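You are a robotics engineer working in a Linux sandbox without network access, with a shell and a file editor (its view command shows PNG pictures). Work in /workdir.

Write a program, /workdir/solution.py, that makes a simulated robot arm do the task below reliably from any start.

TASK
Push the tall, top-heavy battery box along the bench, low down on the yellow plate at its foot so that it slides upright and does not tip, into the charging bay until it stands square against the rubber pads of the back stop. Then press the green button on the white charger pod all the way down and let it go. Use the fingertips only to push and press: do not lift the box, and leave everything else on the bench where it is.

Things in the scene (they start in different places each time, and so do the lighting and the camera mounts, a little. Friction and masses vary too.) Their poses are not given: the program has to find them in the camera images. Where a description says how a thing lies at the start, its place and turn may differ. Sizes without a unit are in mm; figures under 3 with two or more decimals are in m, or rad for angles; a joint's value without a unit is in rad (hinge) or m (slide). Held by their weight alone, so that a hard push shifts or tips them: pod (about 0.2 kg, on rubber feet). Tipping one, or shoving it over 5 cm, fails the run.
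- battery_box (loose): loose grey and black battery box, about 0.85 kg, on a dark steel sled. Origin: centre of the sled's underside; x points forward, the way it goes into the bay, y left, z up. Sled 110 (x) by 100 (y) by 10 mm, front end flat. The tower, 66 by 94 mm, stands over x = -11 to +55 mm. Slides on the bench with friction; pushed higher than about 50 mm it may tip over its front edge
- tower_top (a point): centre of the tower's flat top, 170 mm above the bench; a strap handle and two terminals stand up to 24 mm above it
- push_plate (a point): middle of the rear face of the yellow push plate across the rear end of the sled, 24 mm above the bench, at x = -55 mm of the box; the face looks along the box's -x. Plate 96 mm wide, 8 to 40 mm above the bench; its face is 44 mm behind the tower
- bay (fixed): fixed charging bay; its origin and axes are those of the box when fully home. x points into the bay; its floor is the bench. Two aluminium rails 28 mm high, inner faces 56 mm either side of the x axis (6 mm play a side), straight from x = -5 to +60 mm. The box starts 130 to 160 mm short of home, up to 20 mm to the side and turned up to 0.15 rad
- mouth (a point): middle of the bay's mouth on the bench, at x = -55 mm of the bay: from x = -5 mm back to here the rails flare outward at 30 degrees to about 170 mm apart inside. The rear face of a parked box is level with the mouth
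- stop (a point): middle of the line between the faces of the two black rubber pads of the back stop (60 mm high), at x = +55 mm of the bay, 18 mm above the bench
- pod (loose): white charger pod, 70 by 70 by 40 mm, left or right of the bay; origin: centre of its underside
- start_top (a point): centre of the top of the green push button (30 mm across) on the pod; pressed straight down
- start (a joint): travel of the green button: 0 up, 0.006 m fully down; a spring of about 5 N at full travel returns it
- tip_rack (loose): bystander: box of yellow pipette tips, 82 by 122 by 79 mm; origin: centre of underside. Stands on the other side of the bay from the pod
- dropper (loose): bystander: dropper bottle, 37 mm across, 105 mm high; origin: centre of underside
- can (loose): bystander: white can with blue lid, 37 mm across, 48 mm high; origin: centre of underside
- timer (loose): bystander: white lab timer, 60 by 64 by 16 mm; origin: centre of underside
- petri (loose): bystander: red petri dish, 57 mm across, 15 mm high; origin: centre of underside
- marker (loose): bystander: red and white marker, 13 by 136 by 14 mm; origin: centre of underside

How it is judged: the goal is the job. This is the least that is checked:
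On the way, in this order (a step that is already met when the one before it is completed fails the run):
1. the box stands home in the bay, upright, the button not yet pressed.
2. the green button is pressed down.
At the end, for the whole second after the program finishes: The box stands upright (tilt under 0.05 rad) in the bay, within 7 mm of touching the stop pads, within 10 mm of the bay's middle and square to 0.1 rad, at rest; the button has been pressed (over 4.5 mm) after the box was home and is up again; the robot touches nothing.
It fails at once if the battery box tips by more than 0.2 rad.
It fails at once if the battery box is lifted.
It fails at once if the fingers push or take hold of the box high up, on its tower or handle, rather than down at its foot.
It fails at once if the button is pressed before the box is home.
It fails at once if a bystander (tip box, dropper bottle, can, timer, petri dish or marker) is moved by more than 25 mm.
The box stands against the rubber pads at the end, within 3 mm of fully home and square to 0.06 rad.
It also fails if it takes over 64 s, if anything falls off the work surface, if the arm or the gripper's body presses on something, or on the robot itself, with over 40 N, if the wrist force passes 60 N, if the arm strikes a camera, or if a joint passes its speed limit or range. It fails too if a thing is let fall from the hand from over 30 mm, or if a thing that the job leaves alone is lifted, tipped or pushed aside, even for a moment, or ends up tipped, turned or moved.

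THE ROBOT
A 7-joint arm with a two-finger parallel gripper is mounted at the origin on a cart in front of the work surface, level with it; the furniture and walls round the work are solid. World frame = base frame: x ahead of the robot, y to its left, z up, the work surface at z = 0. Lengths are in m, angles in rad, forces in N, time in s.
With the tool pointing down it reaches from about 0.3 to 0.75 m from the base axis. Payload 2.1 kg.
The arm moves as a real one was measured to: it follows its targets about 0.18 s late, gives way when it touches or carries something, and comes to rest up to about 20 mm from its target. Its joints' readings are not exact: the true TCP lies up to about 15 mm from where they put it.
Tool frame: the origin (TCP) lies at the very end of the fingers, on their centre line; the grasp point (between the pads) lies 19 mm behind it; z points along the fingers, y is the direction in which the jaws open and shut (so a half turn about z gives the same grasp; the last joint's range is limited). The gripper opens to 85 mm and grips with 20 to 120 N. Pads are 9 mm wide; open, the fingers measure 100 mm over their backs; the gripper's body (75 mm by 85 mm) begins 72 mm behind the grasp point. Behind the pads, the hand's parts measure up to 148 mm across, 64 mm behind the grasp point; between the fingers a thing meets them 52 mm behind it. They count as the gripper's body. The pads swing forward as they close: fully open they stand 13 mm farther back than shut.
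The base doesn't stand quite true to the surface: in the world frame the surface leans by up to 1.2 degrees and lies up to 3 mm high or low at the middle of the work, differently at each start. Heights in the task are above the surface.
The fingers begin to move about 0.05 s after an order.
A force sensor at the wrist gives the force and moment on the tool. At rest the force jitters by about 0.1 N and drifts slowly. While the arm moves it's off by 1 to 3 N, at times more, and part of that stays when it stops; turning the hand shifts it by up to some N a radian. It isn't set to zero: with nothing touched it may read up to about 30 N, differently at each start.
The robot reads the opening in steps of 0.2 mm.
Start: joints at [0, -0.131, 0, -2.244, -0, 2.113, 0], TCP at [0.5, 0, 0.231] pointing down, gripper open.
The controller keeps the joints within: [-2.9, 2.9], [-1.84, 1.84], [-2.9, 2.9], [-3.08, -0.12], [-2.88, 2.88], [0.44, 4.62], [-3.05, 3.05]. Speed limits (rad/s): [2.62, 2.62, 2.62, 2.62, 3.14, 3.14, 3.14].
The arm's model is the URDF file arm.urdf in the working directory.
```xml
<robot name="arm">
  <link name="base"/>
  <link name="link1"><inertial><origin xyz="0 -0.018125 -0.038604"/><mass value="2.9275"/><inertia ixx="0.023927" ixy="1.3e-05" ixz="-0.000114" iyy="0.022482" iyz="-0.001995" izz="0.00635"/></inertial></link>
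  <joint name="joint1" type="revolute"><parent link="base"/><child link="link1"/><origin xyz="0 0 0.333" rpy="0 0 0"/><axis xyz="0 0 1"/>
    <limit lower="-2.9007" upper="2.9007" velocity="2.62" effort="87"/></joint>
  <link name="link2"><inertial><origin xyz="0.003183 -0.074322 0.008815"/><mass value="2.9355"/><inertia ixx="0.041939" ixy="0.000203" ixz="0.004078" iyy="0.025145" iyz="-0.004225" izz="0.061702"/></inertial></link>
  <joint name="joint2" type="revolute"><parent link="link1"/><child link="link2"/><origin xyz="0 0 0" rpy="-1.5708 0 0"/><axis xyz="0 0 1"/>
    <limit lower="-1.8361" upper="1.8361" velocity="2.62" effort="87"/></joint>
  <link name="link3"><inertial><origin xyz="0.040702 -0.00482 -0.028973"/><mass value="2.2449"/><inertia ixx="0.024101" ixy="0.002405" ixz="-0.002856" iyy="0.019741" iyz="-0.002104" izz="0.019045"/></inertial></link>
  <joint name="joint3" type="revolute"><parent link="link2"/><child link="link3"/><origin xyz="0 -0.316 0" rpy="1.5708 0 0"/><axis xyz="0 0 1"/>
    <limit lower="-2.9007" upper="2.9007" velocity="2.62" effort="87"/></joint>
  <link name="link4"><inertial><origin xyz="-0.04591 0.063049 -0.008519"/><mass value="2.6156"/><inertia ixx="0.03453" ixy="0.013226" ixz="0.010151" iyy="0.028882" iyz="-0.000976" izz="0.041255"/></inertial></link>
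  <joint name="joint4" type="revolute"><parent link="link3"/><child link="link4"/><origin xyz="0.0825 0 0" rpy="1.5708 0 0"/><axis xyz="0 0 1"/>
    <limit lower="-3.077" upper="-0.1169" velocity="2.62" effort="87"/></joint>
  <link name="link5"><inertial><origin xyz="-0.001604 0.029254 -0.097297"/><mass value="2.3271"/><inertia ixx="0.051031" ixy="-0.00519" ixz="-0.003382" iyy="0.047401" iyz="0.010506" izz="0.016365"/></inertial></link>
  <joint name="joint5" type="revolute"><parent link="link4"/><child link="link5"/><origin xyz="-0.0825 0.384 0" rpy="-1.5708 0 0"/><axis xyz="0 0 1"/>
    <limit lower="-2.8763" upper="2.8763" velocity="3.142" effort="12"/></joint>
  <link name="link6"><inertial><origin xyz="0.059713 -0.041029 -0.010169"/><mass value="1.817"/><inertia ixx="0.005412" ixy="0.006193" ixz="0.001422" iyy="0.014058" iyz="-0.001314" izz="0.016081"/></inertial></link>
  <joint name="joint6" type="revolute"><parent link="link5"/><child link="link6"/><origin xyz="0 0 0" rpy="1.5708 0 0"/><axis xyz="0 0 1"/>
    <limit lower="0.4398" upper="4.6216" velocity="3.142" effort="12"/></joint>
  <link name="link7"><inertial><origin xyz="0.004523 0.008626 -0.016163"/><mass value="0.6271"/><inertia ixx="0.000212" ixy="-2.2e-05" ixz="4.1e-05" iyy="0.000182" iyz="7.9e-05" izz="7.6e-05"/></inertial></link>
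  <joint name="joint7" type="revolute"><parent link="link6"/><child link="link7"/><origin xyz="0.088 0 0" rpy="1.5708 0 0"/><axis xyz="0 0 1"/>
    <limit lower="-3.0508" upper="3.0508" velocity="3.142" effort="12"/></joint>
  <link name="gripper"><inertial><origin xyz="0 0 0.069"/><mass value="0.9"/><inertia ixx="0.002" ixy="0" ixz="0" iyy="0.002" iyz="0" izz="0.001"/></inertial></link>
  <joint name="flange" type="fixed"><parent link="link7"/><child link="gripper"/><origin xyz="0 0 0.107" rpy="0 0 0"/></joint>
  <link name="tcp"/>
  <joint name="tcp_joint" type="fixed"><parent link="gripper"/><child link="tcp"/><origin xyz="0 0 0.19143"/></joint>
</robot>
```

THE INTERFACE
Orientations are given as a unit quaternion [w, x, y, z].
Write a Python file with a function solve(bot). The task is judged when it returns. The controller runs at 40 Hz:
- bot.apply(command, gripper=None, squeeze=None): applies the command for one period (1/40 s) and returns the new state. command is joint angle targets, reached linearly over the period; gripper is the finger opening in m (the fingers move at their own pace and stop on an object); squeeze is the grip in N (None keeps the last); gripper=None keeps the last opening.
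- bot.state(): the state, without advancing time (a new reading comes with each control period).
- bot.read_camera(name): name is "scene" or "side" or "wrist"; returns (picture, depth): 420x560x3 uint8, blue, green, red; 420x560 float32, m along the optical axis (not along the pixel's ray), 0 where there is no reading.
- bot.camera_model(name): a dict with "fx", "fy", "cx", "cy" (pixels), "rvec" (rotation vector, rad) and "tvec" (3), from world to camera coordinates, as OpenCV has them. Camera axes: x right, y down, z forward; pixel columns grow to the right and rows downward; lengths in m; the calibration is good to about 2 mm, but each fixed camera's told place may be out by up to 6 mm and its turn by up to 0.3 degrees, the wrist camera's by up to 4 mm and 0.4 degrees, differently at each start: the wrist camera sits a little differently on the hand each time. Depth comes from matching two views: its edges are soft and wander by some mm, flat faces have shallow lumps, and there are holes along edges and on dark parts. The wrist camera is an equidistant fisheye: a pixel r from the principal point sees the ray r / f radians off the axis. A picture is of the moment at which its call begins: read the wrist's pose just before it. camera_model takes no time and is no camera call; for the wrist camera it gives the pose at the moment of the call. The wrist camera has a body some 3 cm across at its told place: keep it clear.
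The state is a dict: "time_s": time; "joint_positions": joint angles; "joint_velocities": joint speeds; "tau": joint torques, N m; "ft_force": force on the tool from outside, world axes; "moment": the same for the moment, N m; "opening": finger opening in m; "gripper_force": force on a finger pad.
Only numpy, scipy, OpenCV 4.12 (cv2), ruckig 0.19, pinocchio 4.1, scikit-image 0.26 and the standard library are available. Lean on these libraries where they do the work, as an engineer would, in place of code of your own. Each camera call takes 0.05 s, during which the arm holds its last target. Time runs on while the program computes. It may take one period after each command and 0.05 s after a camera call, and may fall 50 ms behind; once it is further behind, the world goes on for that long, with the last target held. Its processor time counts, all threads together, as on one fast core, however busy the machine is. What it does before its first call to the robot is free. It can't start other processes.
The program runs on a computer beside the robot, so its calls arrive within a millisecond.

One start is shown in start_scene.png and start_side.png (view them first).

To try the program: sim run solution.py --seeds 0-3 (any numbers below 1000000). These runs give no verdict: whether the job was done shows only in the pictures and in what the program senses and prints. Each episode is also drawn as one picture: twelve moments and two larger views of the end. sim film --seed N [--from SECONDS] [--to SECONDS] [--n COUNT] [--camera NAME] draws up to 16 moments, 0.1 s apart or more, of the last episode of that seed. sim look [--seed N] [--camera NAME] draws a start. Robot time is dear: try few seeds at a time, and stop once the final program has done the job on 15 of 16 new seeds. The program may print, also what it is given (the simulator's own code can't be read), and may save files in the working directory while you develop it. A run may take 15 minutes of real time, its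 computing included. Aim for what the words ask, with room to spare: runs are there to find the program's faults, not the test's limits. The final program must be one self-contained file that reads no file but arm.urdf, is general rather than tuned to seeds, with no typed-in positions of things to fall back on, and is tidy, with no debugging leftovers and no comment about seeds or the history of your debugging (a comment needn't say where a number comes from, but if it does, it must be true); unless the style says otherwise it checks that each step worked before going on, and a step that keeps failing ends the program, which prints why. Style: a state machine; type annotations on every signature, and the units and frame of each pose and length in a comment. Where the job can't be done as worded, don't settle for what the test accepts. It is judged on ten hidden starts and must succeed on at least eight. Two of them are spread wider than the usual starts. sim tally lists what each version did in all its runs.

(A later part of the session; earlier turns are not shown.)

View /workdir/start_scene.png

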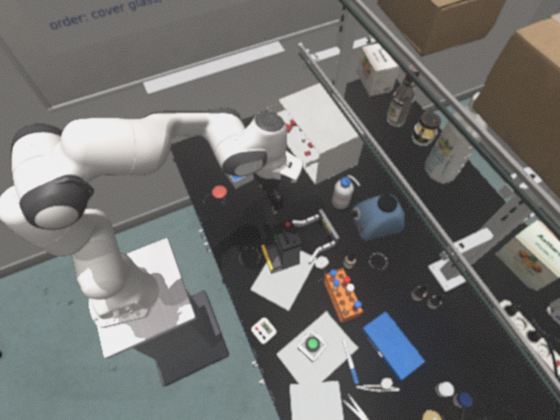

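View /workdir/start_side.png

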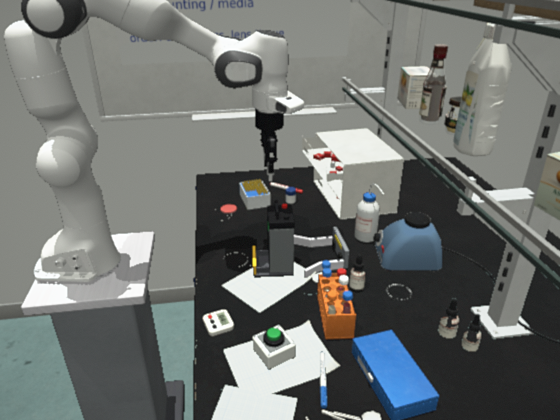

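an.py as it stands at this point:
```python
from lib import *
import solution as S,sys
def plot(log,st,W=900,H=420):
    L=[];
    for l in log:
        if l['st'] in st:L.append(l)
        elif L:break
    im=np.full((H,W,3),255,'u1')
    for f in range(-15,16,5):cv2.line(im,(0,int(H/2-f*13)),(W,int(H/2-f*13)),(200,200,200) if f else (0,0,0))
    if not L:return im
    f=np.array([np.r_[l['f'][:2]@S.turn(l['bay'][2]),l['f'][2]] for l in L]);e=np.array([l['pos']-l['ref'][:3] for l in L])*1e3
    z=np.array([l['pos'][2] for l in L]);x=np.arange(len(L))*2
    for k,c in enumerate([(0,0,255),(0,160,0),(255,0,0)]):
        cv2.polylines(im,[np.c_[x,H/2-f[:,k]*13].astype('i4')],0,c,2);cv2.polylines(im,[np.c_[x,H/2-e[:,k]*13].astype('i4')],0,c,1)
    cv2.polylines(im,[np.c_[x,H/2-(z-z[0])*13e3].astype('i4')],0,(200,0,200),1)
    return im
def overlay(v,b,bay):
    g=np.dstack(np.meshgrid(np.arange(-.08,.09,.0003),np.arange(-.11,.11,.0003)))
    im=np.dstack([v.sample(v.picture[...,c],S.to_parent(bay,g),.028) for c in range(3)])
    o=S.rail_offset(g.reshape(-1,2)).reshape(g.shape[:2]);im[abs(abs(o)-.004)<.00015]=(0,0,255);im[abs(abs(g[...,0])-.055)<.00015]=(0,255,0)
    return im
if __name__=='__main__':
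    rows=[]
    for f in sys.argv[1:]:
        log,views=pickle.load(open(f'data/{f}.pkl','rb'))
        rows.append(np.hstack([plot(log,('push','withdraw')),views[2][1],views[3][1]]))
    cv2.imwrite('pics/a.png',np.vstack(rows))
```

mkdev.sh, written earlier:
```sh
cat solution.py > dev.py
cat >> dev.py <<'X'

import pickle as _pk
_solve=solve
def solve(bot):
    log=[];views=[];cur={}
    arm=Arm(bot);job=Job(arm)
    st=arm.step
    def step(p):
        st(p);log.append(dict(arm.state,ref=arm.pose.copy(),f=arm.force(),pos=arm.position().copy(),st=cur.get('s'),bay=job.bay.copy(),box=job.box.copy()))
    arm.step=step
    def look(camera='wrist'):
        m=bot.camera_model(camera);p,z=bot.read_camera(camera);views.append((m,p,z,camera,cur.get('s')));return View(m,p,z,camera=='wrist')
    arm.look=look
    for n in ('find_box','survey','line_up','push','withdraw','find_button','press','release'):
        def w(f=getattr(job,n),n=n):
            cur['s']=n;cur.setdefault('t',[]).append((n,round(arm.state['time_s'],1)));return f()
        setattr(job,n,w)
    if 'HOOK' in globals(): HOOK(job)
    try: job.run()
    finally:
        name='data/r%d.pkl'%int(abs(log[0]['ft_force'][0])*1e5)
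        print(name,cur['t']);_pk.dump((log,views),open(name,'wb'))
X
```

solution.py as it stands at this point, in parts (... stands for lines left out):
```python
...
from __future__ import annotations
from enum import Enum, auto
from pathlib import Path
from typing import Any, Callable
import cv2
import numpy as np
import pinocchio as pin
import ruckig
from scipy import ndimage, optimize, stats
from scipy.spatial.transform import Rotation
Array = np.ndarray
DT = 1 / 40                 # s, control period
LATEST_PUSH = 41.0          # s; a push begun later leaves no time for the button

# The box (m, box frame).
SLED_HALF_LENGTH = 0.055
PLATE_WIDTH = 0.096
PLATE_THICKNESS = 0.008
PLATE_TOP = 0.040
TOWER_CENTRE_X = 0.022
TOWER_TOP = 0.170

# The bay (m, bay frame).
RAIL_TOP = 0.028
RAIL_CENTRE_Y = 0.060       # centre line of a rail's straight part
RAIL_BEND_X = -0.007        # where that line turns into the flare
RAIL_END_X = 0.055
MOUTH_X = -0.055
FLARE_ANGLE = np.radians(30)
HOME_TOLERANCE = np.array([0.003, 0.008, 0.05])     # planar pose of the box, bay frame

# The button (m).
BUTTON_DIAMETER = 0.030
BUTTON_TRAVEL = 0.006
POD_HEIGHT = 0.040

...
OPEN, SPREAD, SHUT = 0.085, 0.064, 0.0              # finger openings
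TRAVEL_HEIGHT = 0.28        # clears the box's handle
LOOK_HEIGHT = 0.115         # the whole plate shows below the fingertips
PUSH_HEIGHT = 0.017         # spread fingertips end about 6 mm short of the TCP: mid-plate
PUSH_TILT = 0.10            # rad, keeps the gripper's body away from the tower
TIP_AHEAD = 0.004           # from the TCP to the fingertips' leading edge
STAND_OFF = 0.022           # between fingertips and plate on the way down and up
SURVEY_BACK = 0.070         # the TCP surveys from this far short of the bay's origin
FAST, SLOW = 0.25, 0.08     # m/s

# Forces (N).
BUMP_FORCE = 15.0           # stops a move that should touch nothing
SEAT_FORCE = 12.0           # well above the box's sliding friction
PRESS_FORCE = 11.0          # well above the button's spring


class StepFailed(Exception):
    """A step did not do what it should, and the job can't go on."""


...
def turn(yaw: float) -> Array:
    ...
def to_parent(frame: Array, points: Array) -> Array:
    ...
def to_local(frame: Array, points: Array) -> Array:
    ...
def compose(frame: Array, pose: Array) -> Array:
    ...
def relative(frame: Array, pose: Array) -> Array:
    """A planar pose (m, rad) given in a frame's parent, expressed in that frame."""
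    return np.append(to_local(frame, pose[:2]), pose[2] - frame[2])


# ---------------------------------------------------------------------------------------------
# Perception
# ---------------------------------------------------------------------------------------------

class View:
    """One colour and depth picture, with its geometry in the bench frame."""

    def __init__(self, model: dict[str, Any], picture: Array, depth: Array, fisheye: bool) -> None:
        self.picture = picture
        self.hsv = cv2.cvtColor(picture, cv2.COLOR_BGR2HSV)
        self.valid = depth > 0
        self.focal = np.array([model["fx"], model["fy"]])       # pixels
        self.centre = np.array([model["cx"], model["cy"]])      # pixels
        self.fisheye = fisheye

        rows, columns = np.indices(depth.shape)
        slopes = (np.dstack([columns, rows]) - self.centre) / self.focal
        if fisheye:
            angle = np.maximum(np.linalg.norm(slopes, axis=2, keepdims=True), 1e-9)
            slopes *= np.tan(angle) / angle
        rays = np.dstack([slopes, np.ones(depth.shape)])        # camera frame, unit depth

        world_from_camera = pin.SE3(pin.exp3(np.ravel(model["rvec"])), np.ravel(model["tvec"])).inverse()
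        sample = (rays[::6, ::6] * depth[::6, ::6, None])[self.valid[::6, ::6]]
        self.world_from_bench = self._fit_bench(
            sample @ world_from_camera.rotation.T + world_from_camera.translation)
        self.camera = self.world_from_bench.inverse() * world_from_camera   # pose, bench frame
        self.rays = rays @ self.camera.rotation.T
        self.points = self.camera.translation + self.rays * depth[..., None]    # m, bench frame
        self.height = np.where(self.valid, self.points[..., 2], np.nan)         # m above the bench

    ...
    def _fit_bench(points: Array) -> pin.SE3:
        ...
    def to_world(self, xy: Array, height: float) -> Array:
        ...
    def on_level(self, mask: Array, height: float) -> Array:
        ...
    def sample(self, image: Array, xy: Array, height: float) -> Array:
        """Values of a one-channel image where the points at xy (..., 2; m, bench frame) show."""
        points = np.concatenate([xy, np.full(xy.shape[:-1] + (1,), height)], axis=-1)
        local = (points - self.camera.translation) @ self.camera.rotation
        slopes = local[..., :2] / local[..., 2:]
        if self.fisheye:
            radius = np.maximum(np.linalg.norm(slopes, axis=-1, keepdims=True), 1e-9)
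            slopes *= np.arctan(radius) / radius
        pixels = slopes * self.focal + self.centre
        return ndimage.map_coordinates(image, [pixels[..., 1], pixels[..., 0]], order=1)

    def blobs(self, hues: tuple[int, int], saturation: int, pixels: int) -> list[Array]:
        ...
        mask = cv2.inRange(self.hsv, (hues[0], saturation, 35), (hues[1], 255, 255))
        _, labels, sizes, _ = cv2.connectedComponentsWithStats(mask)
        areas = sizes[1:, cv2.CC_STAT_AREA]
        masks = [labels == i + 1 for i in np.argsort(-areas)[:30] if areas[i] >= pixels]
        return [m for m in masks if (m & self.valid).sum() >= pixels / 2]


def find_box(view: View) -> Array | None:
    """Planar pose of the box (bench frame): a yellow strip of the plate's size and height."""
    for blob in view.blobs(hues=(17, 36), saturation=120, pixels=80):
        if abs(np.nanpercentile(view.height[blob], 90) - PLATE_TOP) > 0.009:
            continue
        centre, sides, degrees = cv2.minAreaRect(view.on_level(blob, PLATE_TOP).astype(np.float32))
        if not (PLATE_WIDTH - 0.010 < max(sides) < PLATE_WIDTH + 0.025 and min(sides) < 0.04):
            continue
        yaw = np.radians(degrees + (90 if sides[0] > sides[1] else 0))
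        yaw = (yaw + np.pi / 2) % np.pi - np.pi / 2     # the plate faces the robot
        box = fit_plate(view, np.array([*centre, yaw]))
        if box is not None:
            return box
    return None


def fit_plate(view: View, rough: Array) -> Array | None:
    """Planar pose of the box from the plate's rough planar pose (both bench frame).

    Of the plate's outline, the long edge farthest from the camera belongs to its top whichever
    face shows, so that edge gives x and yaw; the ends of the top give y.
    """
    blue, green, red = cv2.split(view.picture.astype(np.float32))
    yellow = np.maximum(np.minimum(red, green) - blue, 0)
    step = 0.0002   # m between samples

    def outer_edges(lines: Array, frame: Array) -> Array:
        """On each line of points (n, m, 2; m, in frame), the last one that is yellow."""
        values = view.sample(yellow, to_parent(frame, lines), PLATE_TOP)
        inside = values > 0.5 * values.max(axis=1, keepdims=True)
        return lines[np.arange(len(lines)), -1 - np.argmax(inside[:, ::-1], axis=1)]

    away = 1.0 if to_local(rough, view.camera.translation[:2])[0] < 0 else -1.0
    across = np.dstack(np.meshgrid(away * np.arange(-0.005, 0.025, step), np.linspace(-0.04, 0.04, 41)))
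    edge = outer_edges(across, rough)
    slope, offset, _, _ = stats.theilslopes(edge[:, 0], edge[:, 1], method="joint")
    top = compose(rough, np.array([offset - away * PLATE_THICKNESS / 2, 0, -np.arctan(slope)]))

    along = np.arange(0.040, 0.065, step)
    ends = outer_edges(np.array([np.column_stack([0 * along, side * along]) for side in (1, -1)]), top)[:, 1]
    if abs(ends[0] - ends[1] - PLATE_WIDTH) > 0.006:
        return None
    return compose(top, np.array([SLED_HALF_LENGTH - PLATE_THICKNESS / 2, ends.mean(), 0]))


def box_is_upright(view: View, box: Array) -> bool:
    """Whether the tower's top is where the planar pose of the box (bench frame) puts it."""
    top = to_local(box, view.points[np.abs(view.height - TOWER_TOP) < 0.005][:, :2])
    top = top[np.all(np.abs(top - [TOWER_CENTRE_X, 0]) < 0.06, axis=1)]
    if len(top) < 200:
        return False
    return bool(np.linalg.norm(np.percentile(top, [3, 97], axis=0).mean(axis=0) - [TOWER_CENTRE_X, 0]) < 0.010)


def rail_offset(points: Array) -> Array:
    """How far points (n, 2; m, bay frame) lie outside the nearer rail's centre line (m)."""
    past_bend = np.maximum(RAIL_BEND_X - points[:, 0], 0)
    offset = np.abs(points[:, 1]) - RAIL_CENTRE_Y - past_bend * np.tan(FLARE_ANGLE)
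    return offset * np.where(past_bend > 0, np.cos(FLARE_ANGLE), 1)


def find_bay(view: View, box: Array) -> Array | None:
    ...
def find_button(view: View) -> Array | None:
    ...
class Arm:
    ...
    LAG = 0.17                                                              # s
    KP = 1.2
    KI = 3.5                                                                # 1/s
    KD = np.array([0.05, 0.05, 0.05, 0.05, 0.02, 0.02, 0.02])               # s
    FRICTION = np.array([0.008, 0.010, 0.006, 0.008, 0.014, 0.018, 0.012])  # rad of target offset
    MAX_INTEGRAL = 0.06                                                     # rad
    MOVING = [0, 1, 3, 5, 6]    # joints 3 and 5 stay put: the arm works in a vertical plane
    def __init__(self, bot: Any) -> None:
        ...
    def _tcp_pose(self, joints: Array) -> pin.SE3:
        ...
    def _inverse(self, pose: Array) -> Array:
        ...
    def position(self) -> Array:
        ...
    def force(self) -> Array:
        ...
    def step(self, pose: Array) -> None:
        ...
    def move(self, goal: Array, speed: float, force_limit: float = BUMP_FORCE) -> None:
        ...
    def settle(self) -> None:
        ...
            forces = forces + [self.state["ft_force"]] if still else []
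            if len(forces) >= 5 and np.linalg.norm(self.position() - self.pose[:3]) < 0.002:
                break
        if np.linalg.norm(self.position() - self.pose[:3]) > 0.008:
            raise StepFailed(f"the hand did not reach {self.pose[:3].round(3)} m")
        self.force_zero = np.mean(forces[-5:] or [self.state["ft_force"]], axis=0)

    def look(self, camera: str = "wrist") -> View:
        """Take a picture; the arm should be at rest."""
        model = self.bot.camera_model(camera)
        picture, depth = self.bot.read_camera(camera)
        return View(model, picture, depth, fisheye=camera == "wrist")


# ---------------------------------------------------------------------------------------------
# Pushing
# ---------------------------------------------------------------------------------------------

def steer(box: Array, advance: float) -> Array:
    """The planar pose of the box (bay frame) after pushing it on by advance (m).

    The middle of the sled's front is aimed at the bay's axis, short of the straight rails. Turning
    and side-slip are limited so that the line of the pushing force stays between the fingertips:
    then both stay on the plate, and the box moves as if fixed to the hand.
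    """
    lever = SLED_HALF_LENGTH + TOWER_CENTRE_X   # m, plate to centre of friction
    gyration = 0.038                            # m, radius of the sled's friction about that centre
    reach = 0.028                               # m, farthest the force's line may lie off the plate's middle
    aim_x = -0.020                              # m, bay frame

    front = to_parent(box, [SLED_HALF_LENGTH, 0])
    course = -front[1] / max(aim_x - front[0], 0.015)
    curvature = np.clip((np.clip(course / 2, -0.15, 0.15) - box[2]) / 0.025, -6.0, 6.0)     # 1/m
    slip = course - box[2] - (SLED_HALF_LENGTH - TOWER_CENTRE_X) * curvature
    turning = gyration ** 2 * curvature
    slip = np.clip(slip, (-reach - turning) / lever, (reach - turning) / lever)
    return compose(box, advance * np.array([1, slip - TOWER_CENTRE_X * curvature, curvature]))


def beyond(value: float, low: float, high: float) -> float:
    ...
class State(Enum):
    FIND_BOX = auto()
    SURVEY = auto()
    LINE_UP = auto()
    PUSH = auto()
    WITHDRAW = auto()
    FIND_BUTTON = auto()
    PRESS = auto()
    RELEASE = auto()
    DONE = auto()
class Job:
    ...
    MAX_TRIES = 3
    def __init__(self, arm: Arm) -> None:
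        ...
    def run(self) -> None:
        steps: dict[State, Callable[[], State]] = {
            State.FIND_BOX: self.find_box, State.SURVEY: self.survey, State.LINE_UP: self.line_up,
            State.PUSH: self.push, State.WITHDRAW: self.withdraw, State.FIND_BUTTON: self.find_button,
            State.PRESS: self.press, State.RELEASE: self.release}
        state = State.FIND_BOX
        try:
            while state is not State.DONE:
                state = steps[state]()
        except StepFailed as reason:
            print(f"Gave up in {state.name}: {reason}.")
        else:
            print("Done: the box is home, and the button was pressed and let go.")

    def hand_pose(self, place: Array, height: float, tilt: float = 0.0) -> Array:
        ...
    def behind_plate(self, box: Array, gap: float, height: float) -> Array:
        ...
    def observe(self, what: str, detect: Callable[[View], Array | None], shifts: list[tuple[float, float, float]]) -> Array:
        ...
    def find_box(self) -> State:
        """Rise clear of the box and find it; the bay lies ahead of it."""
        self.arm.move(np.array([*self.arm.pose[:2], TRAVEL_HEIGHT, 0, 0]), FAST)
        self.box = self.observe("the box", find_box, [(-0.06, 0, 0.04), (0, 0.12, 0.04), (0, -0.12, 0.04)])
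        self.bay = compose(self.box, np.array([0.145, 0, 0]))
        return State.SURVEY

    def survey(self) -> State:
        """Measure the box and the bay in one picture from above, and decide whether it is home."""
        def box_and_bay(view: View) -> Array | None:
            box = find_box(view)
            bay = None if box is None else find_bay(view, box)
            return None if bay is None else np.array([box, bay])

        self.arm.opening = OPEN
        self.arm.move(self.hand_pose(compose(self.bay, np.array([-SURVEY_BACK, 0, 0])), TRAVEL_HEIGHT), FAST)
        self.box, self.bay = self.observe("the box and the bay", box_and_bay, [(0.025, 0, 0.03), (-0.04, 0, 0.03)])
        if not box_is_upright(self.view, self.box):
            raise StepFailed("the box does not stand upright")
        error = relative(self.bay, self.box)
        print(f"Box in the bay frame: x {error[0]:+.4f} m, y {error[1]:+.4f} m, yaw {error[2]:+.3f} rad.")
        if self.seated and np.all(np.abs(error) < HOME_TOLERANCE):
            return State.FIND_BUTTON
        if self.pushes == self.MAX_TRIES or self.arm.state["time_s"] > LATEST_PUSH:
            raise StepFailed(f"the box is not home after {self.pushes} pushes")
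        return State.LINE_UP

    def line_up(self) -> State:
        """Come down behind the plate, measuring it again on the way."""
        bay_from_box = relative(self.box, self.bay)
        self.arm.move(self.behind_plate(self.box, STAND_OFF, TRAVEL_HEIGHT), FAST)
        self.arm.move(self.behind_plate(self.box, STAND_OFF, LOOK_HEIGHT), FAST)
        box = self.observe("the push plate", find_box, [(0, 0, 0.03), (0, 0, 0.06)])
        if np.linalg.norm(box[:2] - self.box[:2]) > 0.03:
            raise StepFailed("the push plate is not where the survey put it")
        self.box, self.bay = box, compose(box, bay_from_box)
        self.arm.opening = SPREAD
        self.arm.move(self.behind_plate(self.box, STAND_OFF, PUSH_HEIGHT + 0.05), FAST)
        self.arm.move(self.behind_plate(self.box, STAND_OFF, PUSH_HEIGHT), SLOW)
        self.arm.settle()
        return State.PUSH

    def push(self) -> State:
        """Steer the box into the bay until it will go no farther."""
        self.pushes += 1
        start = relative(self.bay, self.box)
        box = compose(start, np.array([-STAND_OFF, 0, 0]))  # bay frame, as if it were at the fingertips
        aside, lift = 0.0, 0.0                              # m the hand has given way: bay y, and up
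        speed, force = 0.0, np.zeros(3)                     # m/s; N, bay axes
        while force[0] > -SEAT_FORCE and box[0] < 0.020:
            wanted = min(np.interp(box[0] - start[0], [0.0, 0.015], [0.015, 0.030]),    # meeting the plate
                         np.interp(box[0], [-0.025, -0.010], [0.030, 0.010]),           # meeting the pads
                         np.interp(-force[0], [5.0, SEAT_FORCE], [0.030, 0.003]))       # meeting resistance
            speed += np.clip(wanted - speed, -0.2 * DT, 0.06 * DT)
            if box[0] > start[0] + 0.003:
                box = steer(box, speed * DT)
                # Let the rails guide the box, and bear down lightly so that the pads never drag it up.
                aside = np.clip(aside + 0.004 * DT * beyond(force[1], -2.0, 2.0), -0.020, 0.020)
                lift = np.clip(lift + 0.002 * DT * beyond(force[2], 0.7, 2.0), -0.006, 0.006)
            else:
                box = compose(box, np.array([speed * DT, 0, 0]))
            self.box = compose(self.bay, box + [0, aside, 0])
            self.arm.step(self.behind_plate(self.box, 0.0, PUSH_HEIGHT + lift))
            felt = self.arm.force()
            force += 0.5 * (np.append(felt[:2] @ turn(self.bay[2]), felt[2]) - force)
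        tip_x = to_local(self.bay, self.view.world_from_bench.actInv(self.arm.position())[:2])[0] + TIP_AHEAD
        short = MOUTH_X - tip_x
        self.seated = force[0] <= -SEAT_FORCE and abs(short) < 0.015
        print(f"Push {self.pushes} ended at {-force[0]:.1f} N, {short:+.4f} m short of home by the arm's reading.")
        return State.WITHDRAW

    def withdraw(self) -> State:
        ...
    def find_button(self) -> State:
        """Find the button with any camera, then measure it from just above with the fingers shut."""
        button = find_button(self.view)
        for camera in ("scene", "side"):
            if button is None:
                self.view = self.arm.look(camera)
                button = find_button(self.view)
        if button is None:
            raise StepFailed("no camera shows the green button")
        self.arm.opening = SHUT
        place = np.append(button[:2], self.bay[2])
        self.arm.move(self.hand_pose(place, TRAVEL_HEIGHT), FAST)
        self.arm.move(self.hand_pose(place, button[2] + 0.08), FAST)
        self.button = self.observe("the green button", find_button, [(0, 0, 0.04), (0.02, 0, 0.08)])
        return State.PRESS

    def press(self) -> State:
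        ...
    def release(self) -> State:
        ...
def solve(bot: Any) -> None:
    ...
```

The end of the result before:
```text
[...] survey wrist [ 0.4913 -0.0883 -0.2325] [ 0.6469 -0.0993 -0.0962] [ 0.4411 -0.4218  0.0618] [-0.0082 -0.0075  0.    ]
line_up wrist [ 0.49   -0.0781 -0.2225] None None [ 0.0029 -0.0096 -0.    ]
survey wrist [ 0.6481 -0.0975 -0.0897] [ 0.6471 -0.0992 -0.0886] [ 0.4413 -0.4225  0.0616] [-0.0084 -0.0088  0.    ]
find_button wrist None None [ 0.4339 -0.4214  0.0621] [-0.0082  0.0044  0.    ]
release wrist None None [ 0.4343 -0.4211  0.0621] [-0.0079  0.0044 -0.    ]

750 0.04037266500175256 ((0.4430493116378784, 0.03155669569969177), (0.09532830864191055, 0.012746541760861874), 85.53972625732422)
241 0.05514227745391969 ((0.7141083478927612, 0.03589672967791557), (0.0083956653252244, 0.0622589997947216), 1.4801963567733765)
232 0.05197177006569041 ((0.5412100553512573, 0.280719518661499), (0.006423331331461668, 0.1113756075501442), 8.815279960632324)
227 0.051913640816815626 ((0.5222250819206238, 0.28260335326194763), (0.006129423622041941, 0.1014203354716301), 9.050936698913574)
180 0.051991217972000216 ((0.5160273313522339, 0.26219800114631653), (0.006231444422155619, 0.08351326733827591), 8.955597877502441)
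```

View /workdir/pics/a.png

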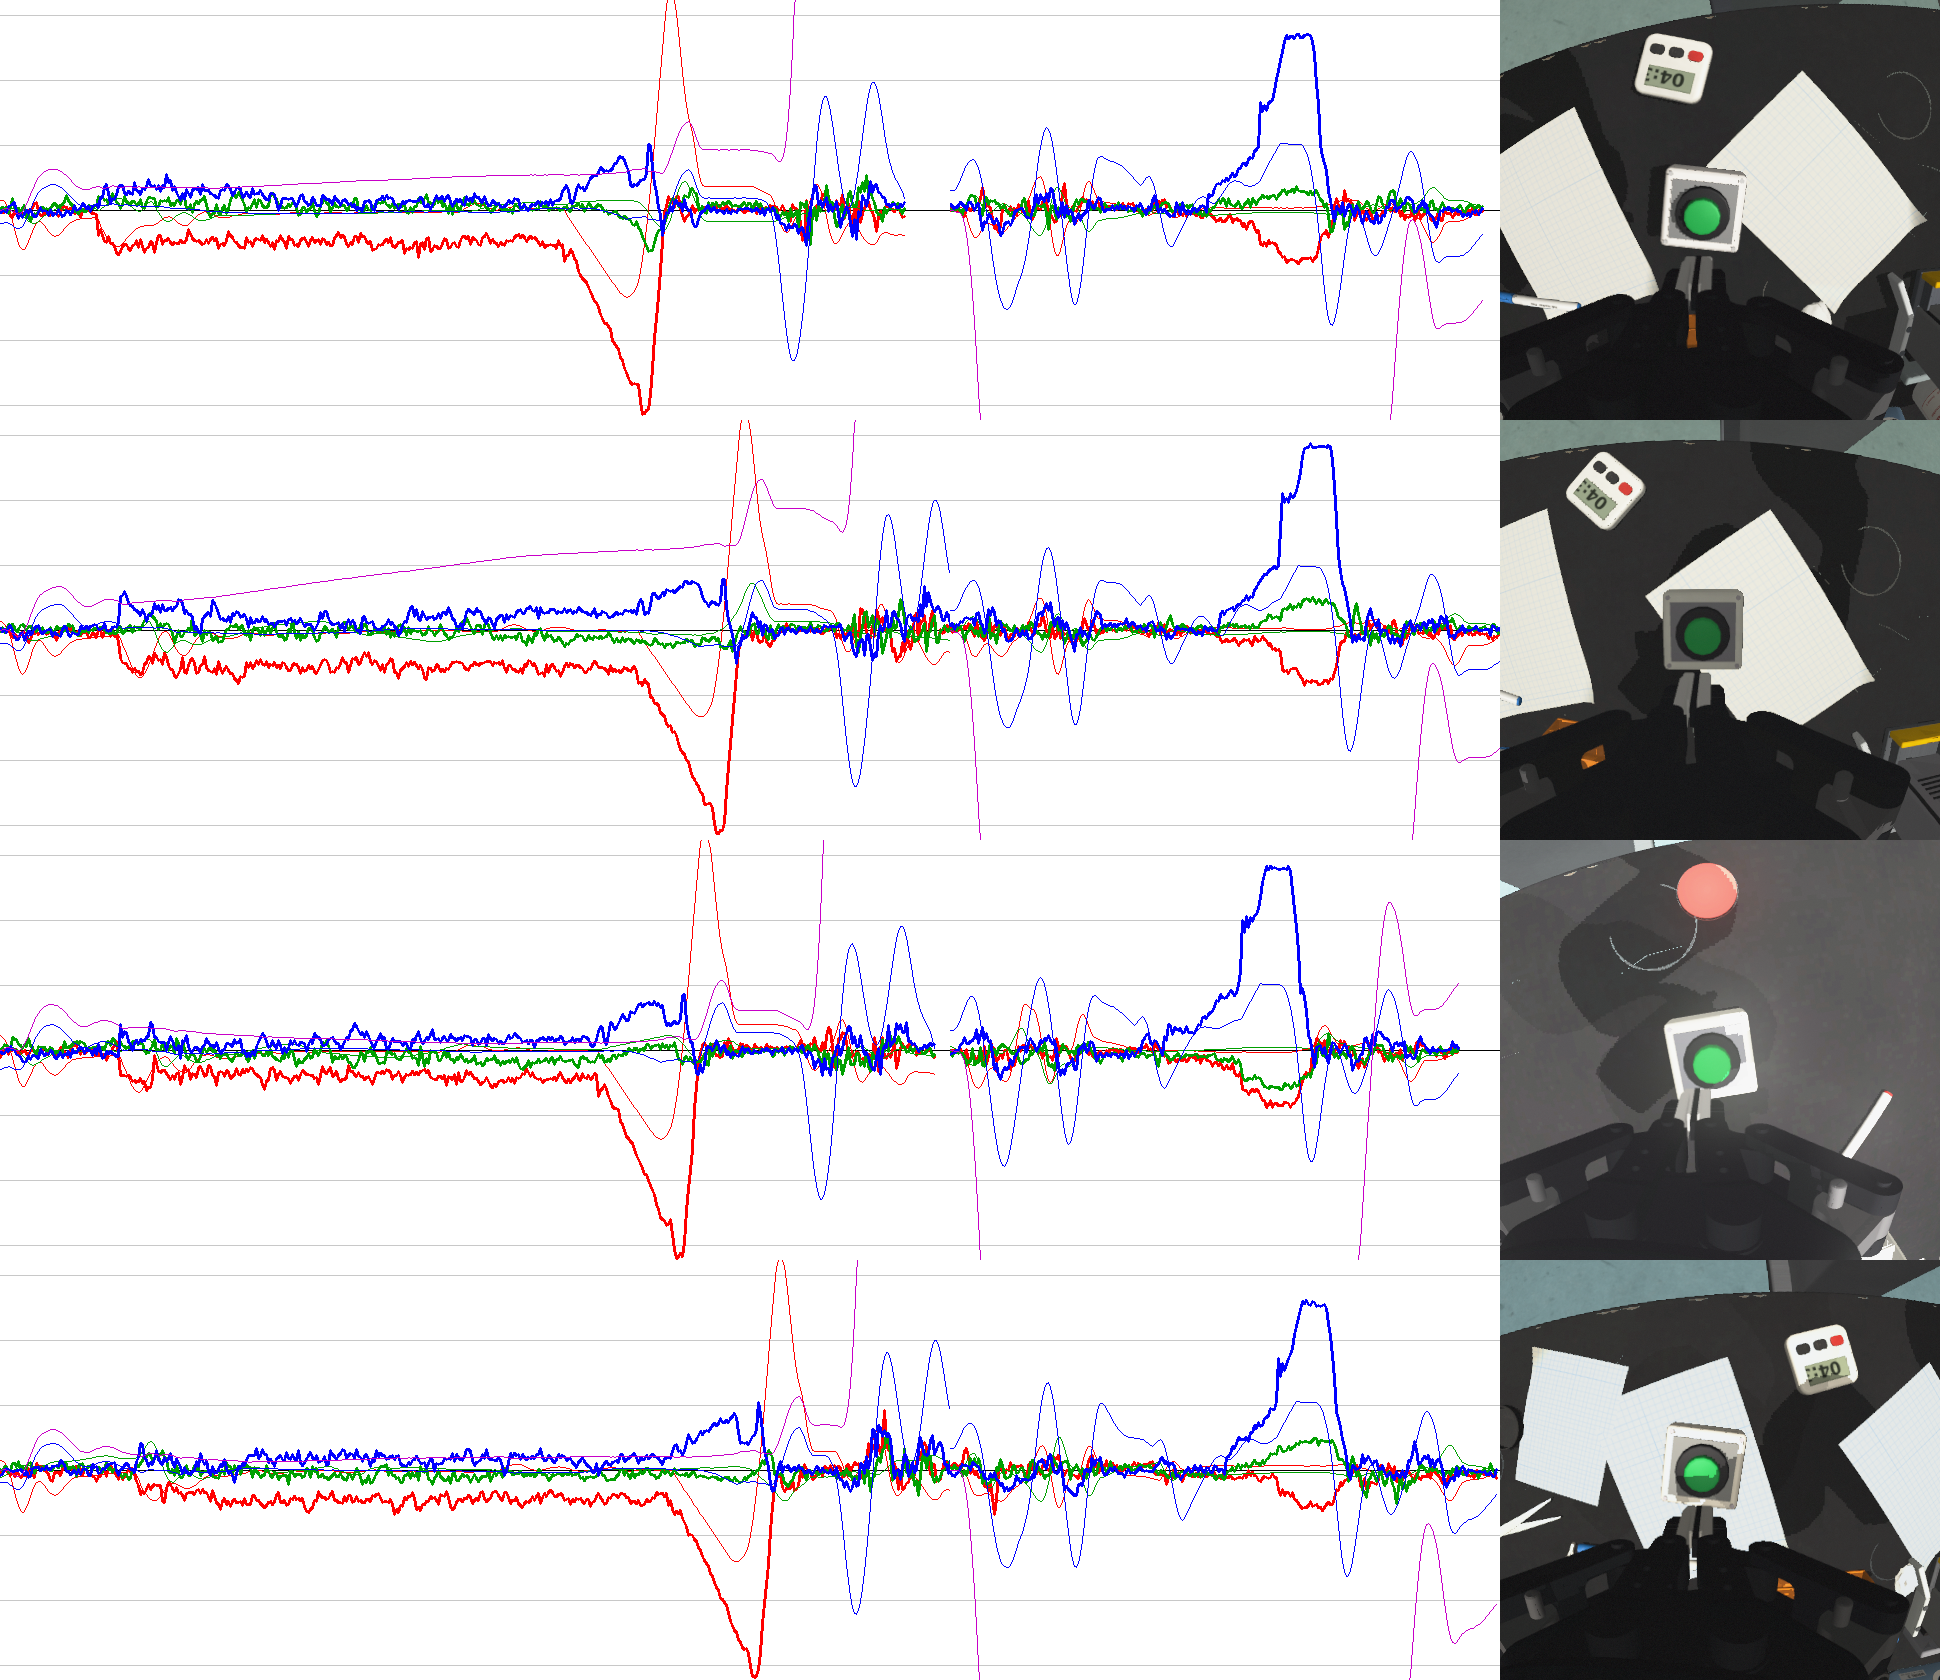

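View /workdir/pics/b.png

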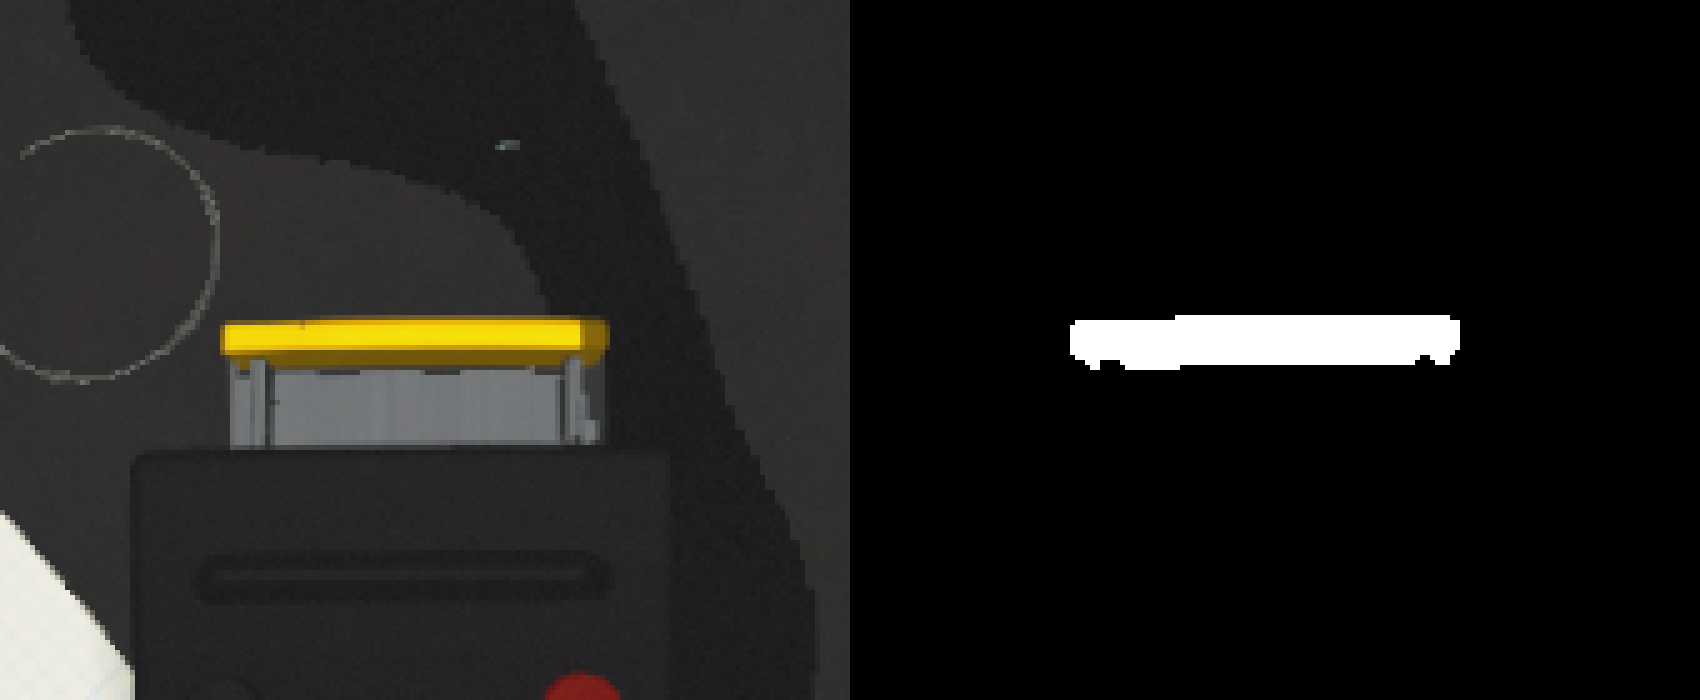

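```bash
cd /workdir; python3 - <<'E'
s=open('solution.py').read()
def rep(a,b):
    global s
    assert s.count(a)==1,(s.count(a),a); s=s.replace(a,b)
def between(a,b,new):
    global s
    i=s.index(a);j=s.index(b,i);s=s[:i]+new+s[j:]
# wrist camera only
rep('''    """One colour and depth picture, with its geometry in the bench frame."""

    def __init__(self, model: dict[str, Any], picture: Array, depth: Array, fisheye: bool) -> None:''',
'''    """One colour and depth picture from the wrist fisheye, with its geometry in the bench frame."""

    def __init__(self, model: dict[str, Any], picture: Array, depth: Array) -> None:''')
rep("        self.fisheye = fisheye\n","")
between("        slopes = (np.dstack([columns","\n        world_from_camera",'''        angles = (np.dstack([columns, rows]) - self.centre) / self.focal
        off_axis = np.maximum(np.linalg.norm(angles, axis=2, keepdims=True), 1e-9)
        rays = np.dstack([angles * np.tan(off_axis) / off_axis, np.ones(depth.shape)])  # camera frame
''')
between("        slopes = local[..., :2] / local","        return ndimage",'''        radius = np.maximum(np.linalg.norm(local[..., :2], axis=-1, keepdims=True), 1e-9)
        pixels = local[..., :2] / radius * np.arctan2(radius, local[..., 2:]) * self.focal + self.centre
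''')
between("    def look(self","\n\n# ------",'''    def look(self) -> View:
        """Take a picture with the wrist camera; the arm should be at rest."""
        model = self.bot.camera_model("wrist")
        return View(model, *self.bot.read_camera("wrist"))

    def relax(self) -> None:
        """Stop where the arm is, and stop pressing on whatever it touches."""
        self.state = self.bot.apply(self.state["joint_positions"])
''')
rep('''            print(f"Gave up in''','''            self.arm.relax()
            print(f"Gave up in''')
# plate
rep('''def find_box(view: View) -> Array | None:
    """Planar pose of the box (bench frame): a yellow strip of the plate's size and height."""
''','''def find_box(view: View, plausible: Callable[[Array], bool]) -> Array | None:
    """Planar pose of the box (bench frame), from a yellow strip of the plate's size and height.

    Poses for which plausible is false are passed over: the plate is not the only yellow thing.
    """
''')
rep("PLATE_TOP) > 0.009:","PLATE_TOP) > 0.006:")
rep('''        if box is not None:
            return box''','''        if box is not None and plausible(box):
            return box''')
between("        inside = values > 0.5","\n    away =",'''        # Judged against the colour within 3 mm, as shadows may fall across the plate.
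        nearby = ndimage.maximum_filter1d(values, 2 * round(0.003 / step) + 1, axis=1)
        inside = (values > 0.5 * nearby) & (nearby > 0.2 * values.max(axis=1, keepdims=True))
        return lines[np.arange(len(lines)), -1 - np.argmax(inside[:, ::-1], axis=1)]
''')
rep("> 0.006:\n        return None\n    return compose(top","> 0.008:\n        return None\n    return compose(top")
between("def box_is_upright","\n\ndef rail_offset",'''def tower_lean(view: View, box: Array) -> float:
    """How far (m) the rear edge of the tower's top is from where it is on an upright box.

    The box is a planar pose in the bench frame. Infinite if no tower shows there.
    """
    top = to_local(box, view.points[np.abs(view.height - TOWER_TOP) < 0.006][:, :2])
    top = top[np.all(np.abs(top - [TOWER_CENTRE_X, 0]) < 0.06, axis=1)]
    if len(top) < 200:
        return np.inf
    return float(abs(np.percentile(top[:, 0], 2) - TOWER_REAR_X))
''')
rep("TOWER_CENTRE_X = 0.022\n","TOWER_REAR_X = -0.011\nTOWER_CENTRE_X = 0.022\n")
rep('''        self.box = self.observe("the box", find_box, [(-0.06, 0, 0.04), (0, 0.12, 0.04), (0, -0.12, 0.04)])
        self.bay = compose(self.box, np.array([0.145, 0, 0]))
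''','''        self.box = self.observe("the box", find_whole_box, [(0.06, 0, 0.04), (-0.04, 0.12, 0.04), (-0.04, -0.12, 0.04)])
        self.bay = compose(self.box, np.array([TYPICAL_PUSH, 0, 0]))    # only aims the first survey
''')
rep("def rail_offset",'''def find_whole_box(view: View) -> Array | None:
    """Planar pose of the box (bench frame) in a picture from above: a plate with the tower ahead."""
    return find_box(view, lambda box: tower_lean(view, box) < 0.03)


def rail_offset''')
rep("HOME_TOLERANCE =","TYPICAL_PUSH = 0.145        # how far short of home the box starts, roughly\nHOME_TOLERANCE =")
rep("            box = find_box(view)\n","            box = find_whole_box(view)\n")
rep("        if not box_is_upright(self.view, self.box):","        if tower_lean(self.view, self.box) > 0.05 * TOWER_TOP:")
between("        bay_from_box = relative","        self.arm.opening = SPREAD",'''        def same_box(view: View) -> Array | None:
            return find_box(view, lambda box: np.linalg.norm(box[:2] - self.box[:2]) < 0.035)

        self.arm.move(self.behind_plate(self.box, STAND_OFF, TRAVEL_HEIGHT), FAST)
        self.arm.move(self.behind_plate(self.box, STAND_OFF, LOOK_HEIGHT), FAST)
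        box = self.observe("the push plate", same_box, [(0, 0, 0.03), (0, 0, 0.06)])
        # The plate has not moved: its seeming shift is the joint readings' error, and the bay shares it.
        plate = np.array([-SLED_HALF_LENGTH, 0])
        self.bay[:2] += to_parent(box, plate) - to_parent(self.box, plate)
        self.box = box
''')
rep("    course = -front[1] / max(aim_x - front[0], 0.015)\n","    course = -front[1] / max(aim_x - front[0], 0.015) if front[0] < 0 else 0.0\n")
rep("""    The middle of the sled's front is aimed at the bay's axis, short of the straight rails. Turning
    and side-slip are limited so that the line of the pushing force stays between the fingertips:
    then both stay on the plate, and the box moves as if fixed to the hand.
""","""    The middle of the sled's front is aimed at the bay's axis, short of the straight rails; between
    them the box is only squared up. Turning and side-slip are limited so that the line of the
    pushing force stays between the fingertips: then both stay on the plate, and the box moves as
    if fixed to the hand.
""")
rep("box[0] < 0.020:","box[0] < 0.030:")
between('        """Find the button with any camera','        self.arm.opening = SHUT','''        """Find the button from on high, then measure it from just above with the fingers shut."""
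        button = self.observe("the green button", find_button, [(-0.06, 0.15, 0.02), (-0.06, -0.15, 0.02)])
''')
rep("PRESS_FORCE = 11.0 ","PRESS_FORCE = 10.0 ")
open('solution.py','w').write(s)
m=open('mkdev.sh').read().replace("View(m,p,z,camera=='wrist')","View(m,p,z)");open('mkdev.sh','w').write(m)
E
cat > t3.py <<'E'
from an import *
import glob
for f in sys.argv[1:] or sorted(glob.glob('data/r*.pkl')):
    log,views=pickle.load(open(f,'rb'));print(f)
    for w in views:
        if w[4] not in('find_box','survey','line_up'):continue
        v=S.View(*w[:3]);b=S.find_box(v,lambda b:True)
        bay=S.find_bay(v,b) if w[4]=='survey' and b is not None else None
        print('  ',w[4],b,None if b is None else round(S.tower_lean(v,b),4),None if bay is None else S.relative(bay,b))
E
python3 t3.py
```

```text
data/r127536.pkl
   find_box [ 0.4919 -0.087  -0.2295] 0.001 None
   survey [ 0.4913 -0.0883 -0.2325] 0.002 [-0.156  -0.004  -0.1363]
   line_up [ 0.4901 -0.0782 -0.2225] inf None
   survey [ 0.6482 -0.0976 -0.0924] 0.001 [ 0.001   0.0016 -0.0038]
data/r246301.pkl
   find_box [ 0.4915  0.0286 -0.0733] 0.0011 None
   survey [ 0.4925  0.0279 -0.0778] 0.0019 [-0.1556 -0.003  -0.1063]
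   survey [ 0.4931  0.0263 -0.0854] 0.0023 [-0.156  -0.003  -0.1107]
   line_up [ 0.4888  0.0394 -0.065 ] inf None
   survey [0.649  0.0404 0.0277] 0.0009 [0.0002 0.0055 0.006 ]
data/r27466.pkl
   find_box [ 0.5174  0.0235 -0.3035] 0.0017 None
   survey [ 0.5189  0.0217 -0.3042] 0.002 [-0.1416  0.0094 -0.1326]
   line_up [ 0.5165  0.0316 -0.3016] inf None
   survey [ 0.6567 -0.009  -0.1764] 0.0008 [ 0.0001  0.0024 -0.0038]
data/r276493.pkl
   find_box [ 0.4819  0.089  -0.1283] 0.0007 None
   survey [ 0.4844  0.0894 -0.1286] 0.0017 [-0.1339  0.016   0.0711]
   line_up [ 0.4799  0.1011 -0.1218] inf None
   survey [ 0.6131  0.0511 -0.2041] 0.0009 [ 0.001   0.0042 -0.002 ]
   line_up [ 0.6104  0.0599 -0.1952] inf None
   survey [ 0.613   0.0508 -0.2097] 0.0008 [ 0.0007  0.0038 -0.0074]
   line_up [ 0.6104  0.0599 -0.1967] inf None
   survey [ 0.613   0.0508 -0.2095] 0.001 [ 0.0007  0.0038 -0.0097]
data/r597329.pkl
   find_box [ 0.5321 -0.0284 -0.2708] 0.0013 None
   survey [ 0.5325 -0.0307 -0.2735] 0.0015 [-0.1404 -0.0052 -0.1032]
   line_up [ 0.5309 -0.0182 -0.2573] inf None
   survey [ 0.6734 -0.0439 -0.1744] 0.0006 [ 0.0007  0.0054 -0.0016]
data/r85279.pkl
   find_box [0.4821 0.0164 0.144 ] 0.0012 None
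   survey [0.4842 0.0159 0.1467] 0.0021 [-0.1492 -0.0043 -0.0233]
   line_up [0.4803 0.0265 0.1565] inf None
   survey [0.631  0.0486 0.1728] 0.0012 [ 0.0005  0.0029 -0.004 ]
   line_up [0.628  0.0571 0.1824] inf None
   survey [0.6308 0.0492 0.1747] 0.001 [0.0001 0.0037 0.0001]
   line_up [0.6279 0.0572 0.1787] inf None
   survey [0.6307 0.0492 0.1672] 0.0007 [ 0.0002  0.0035 -0.008 ]
```

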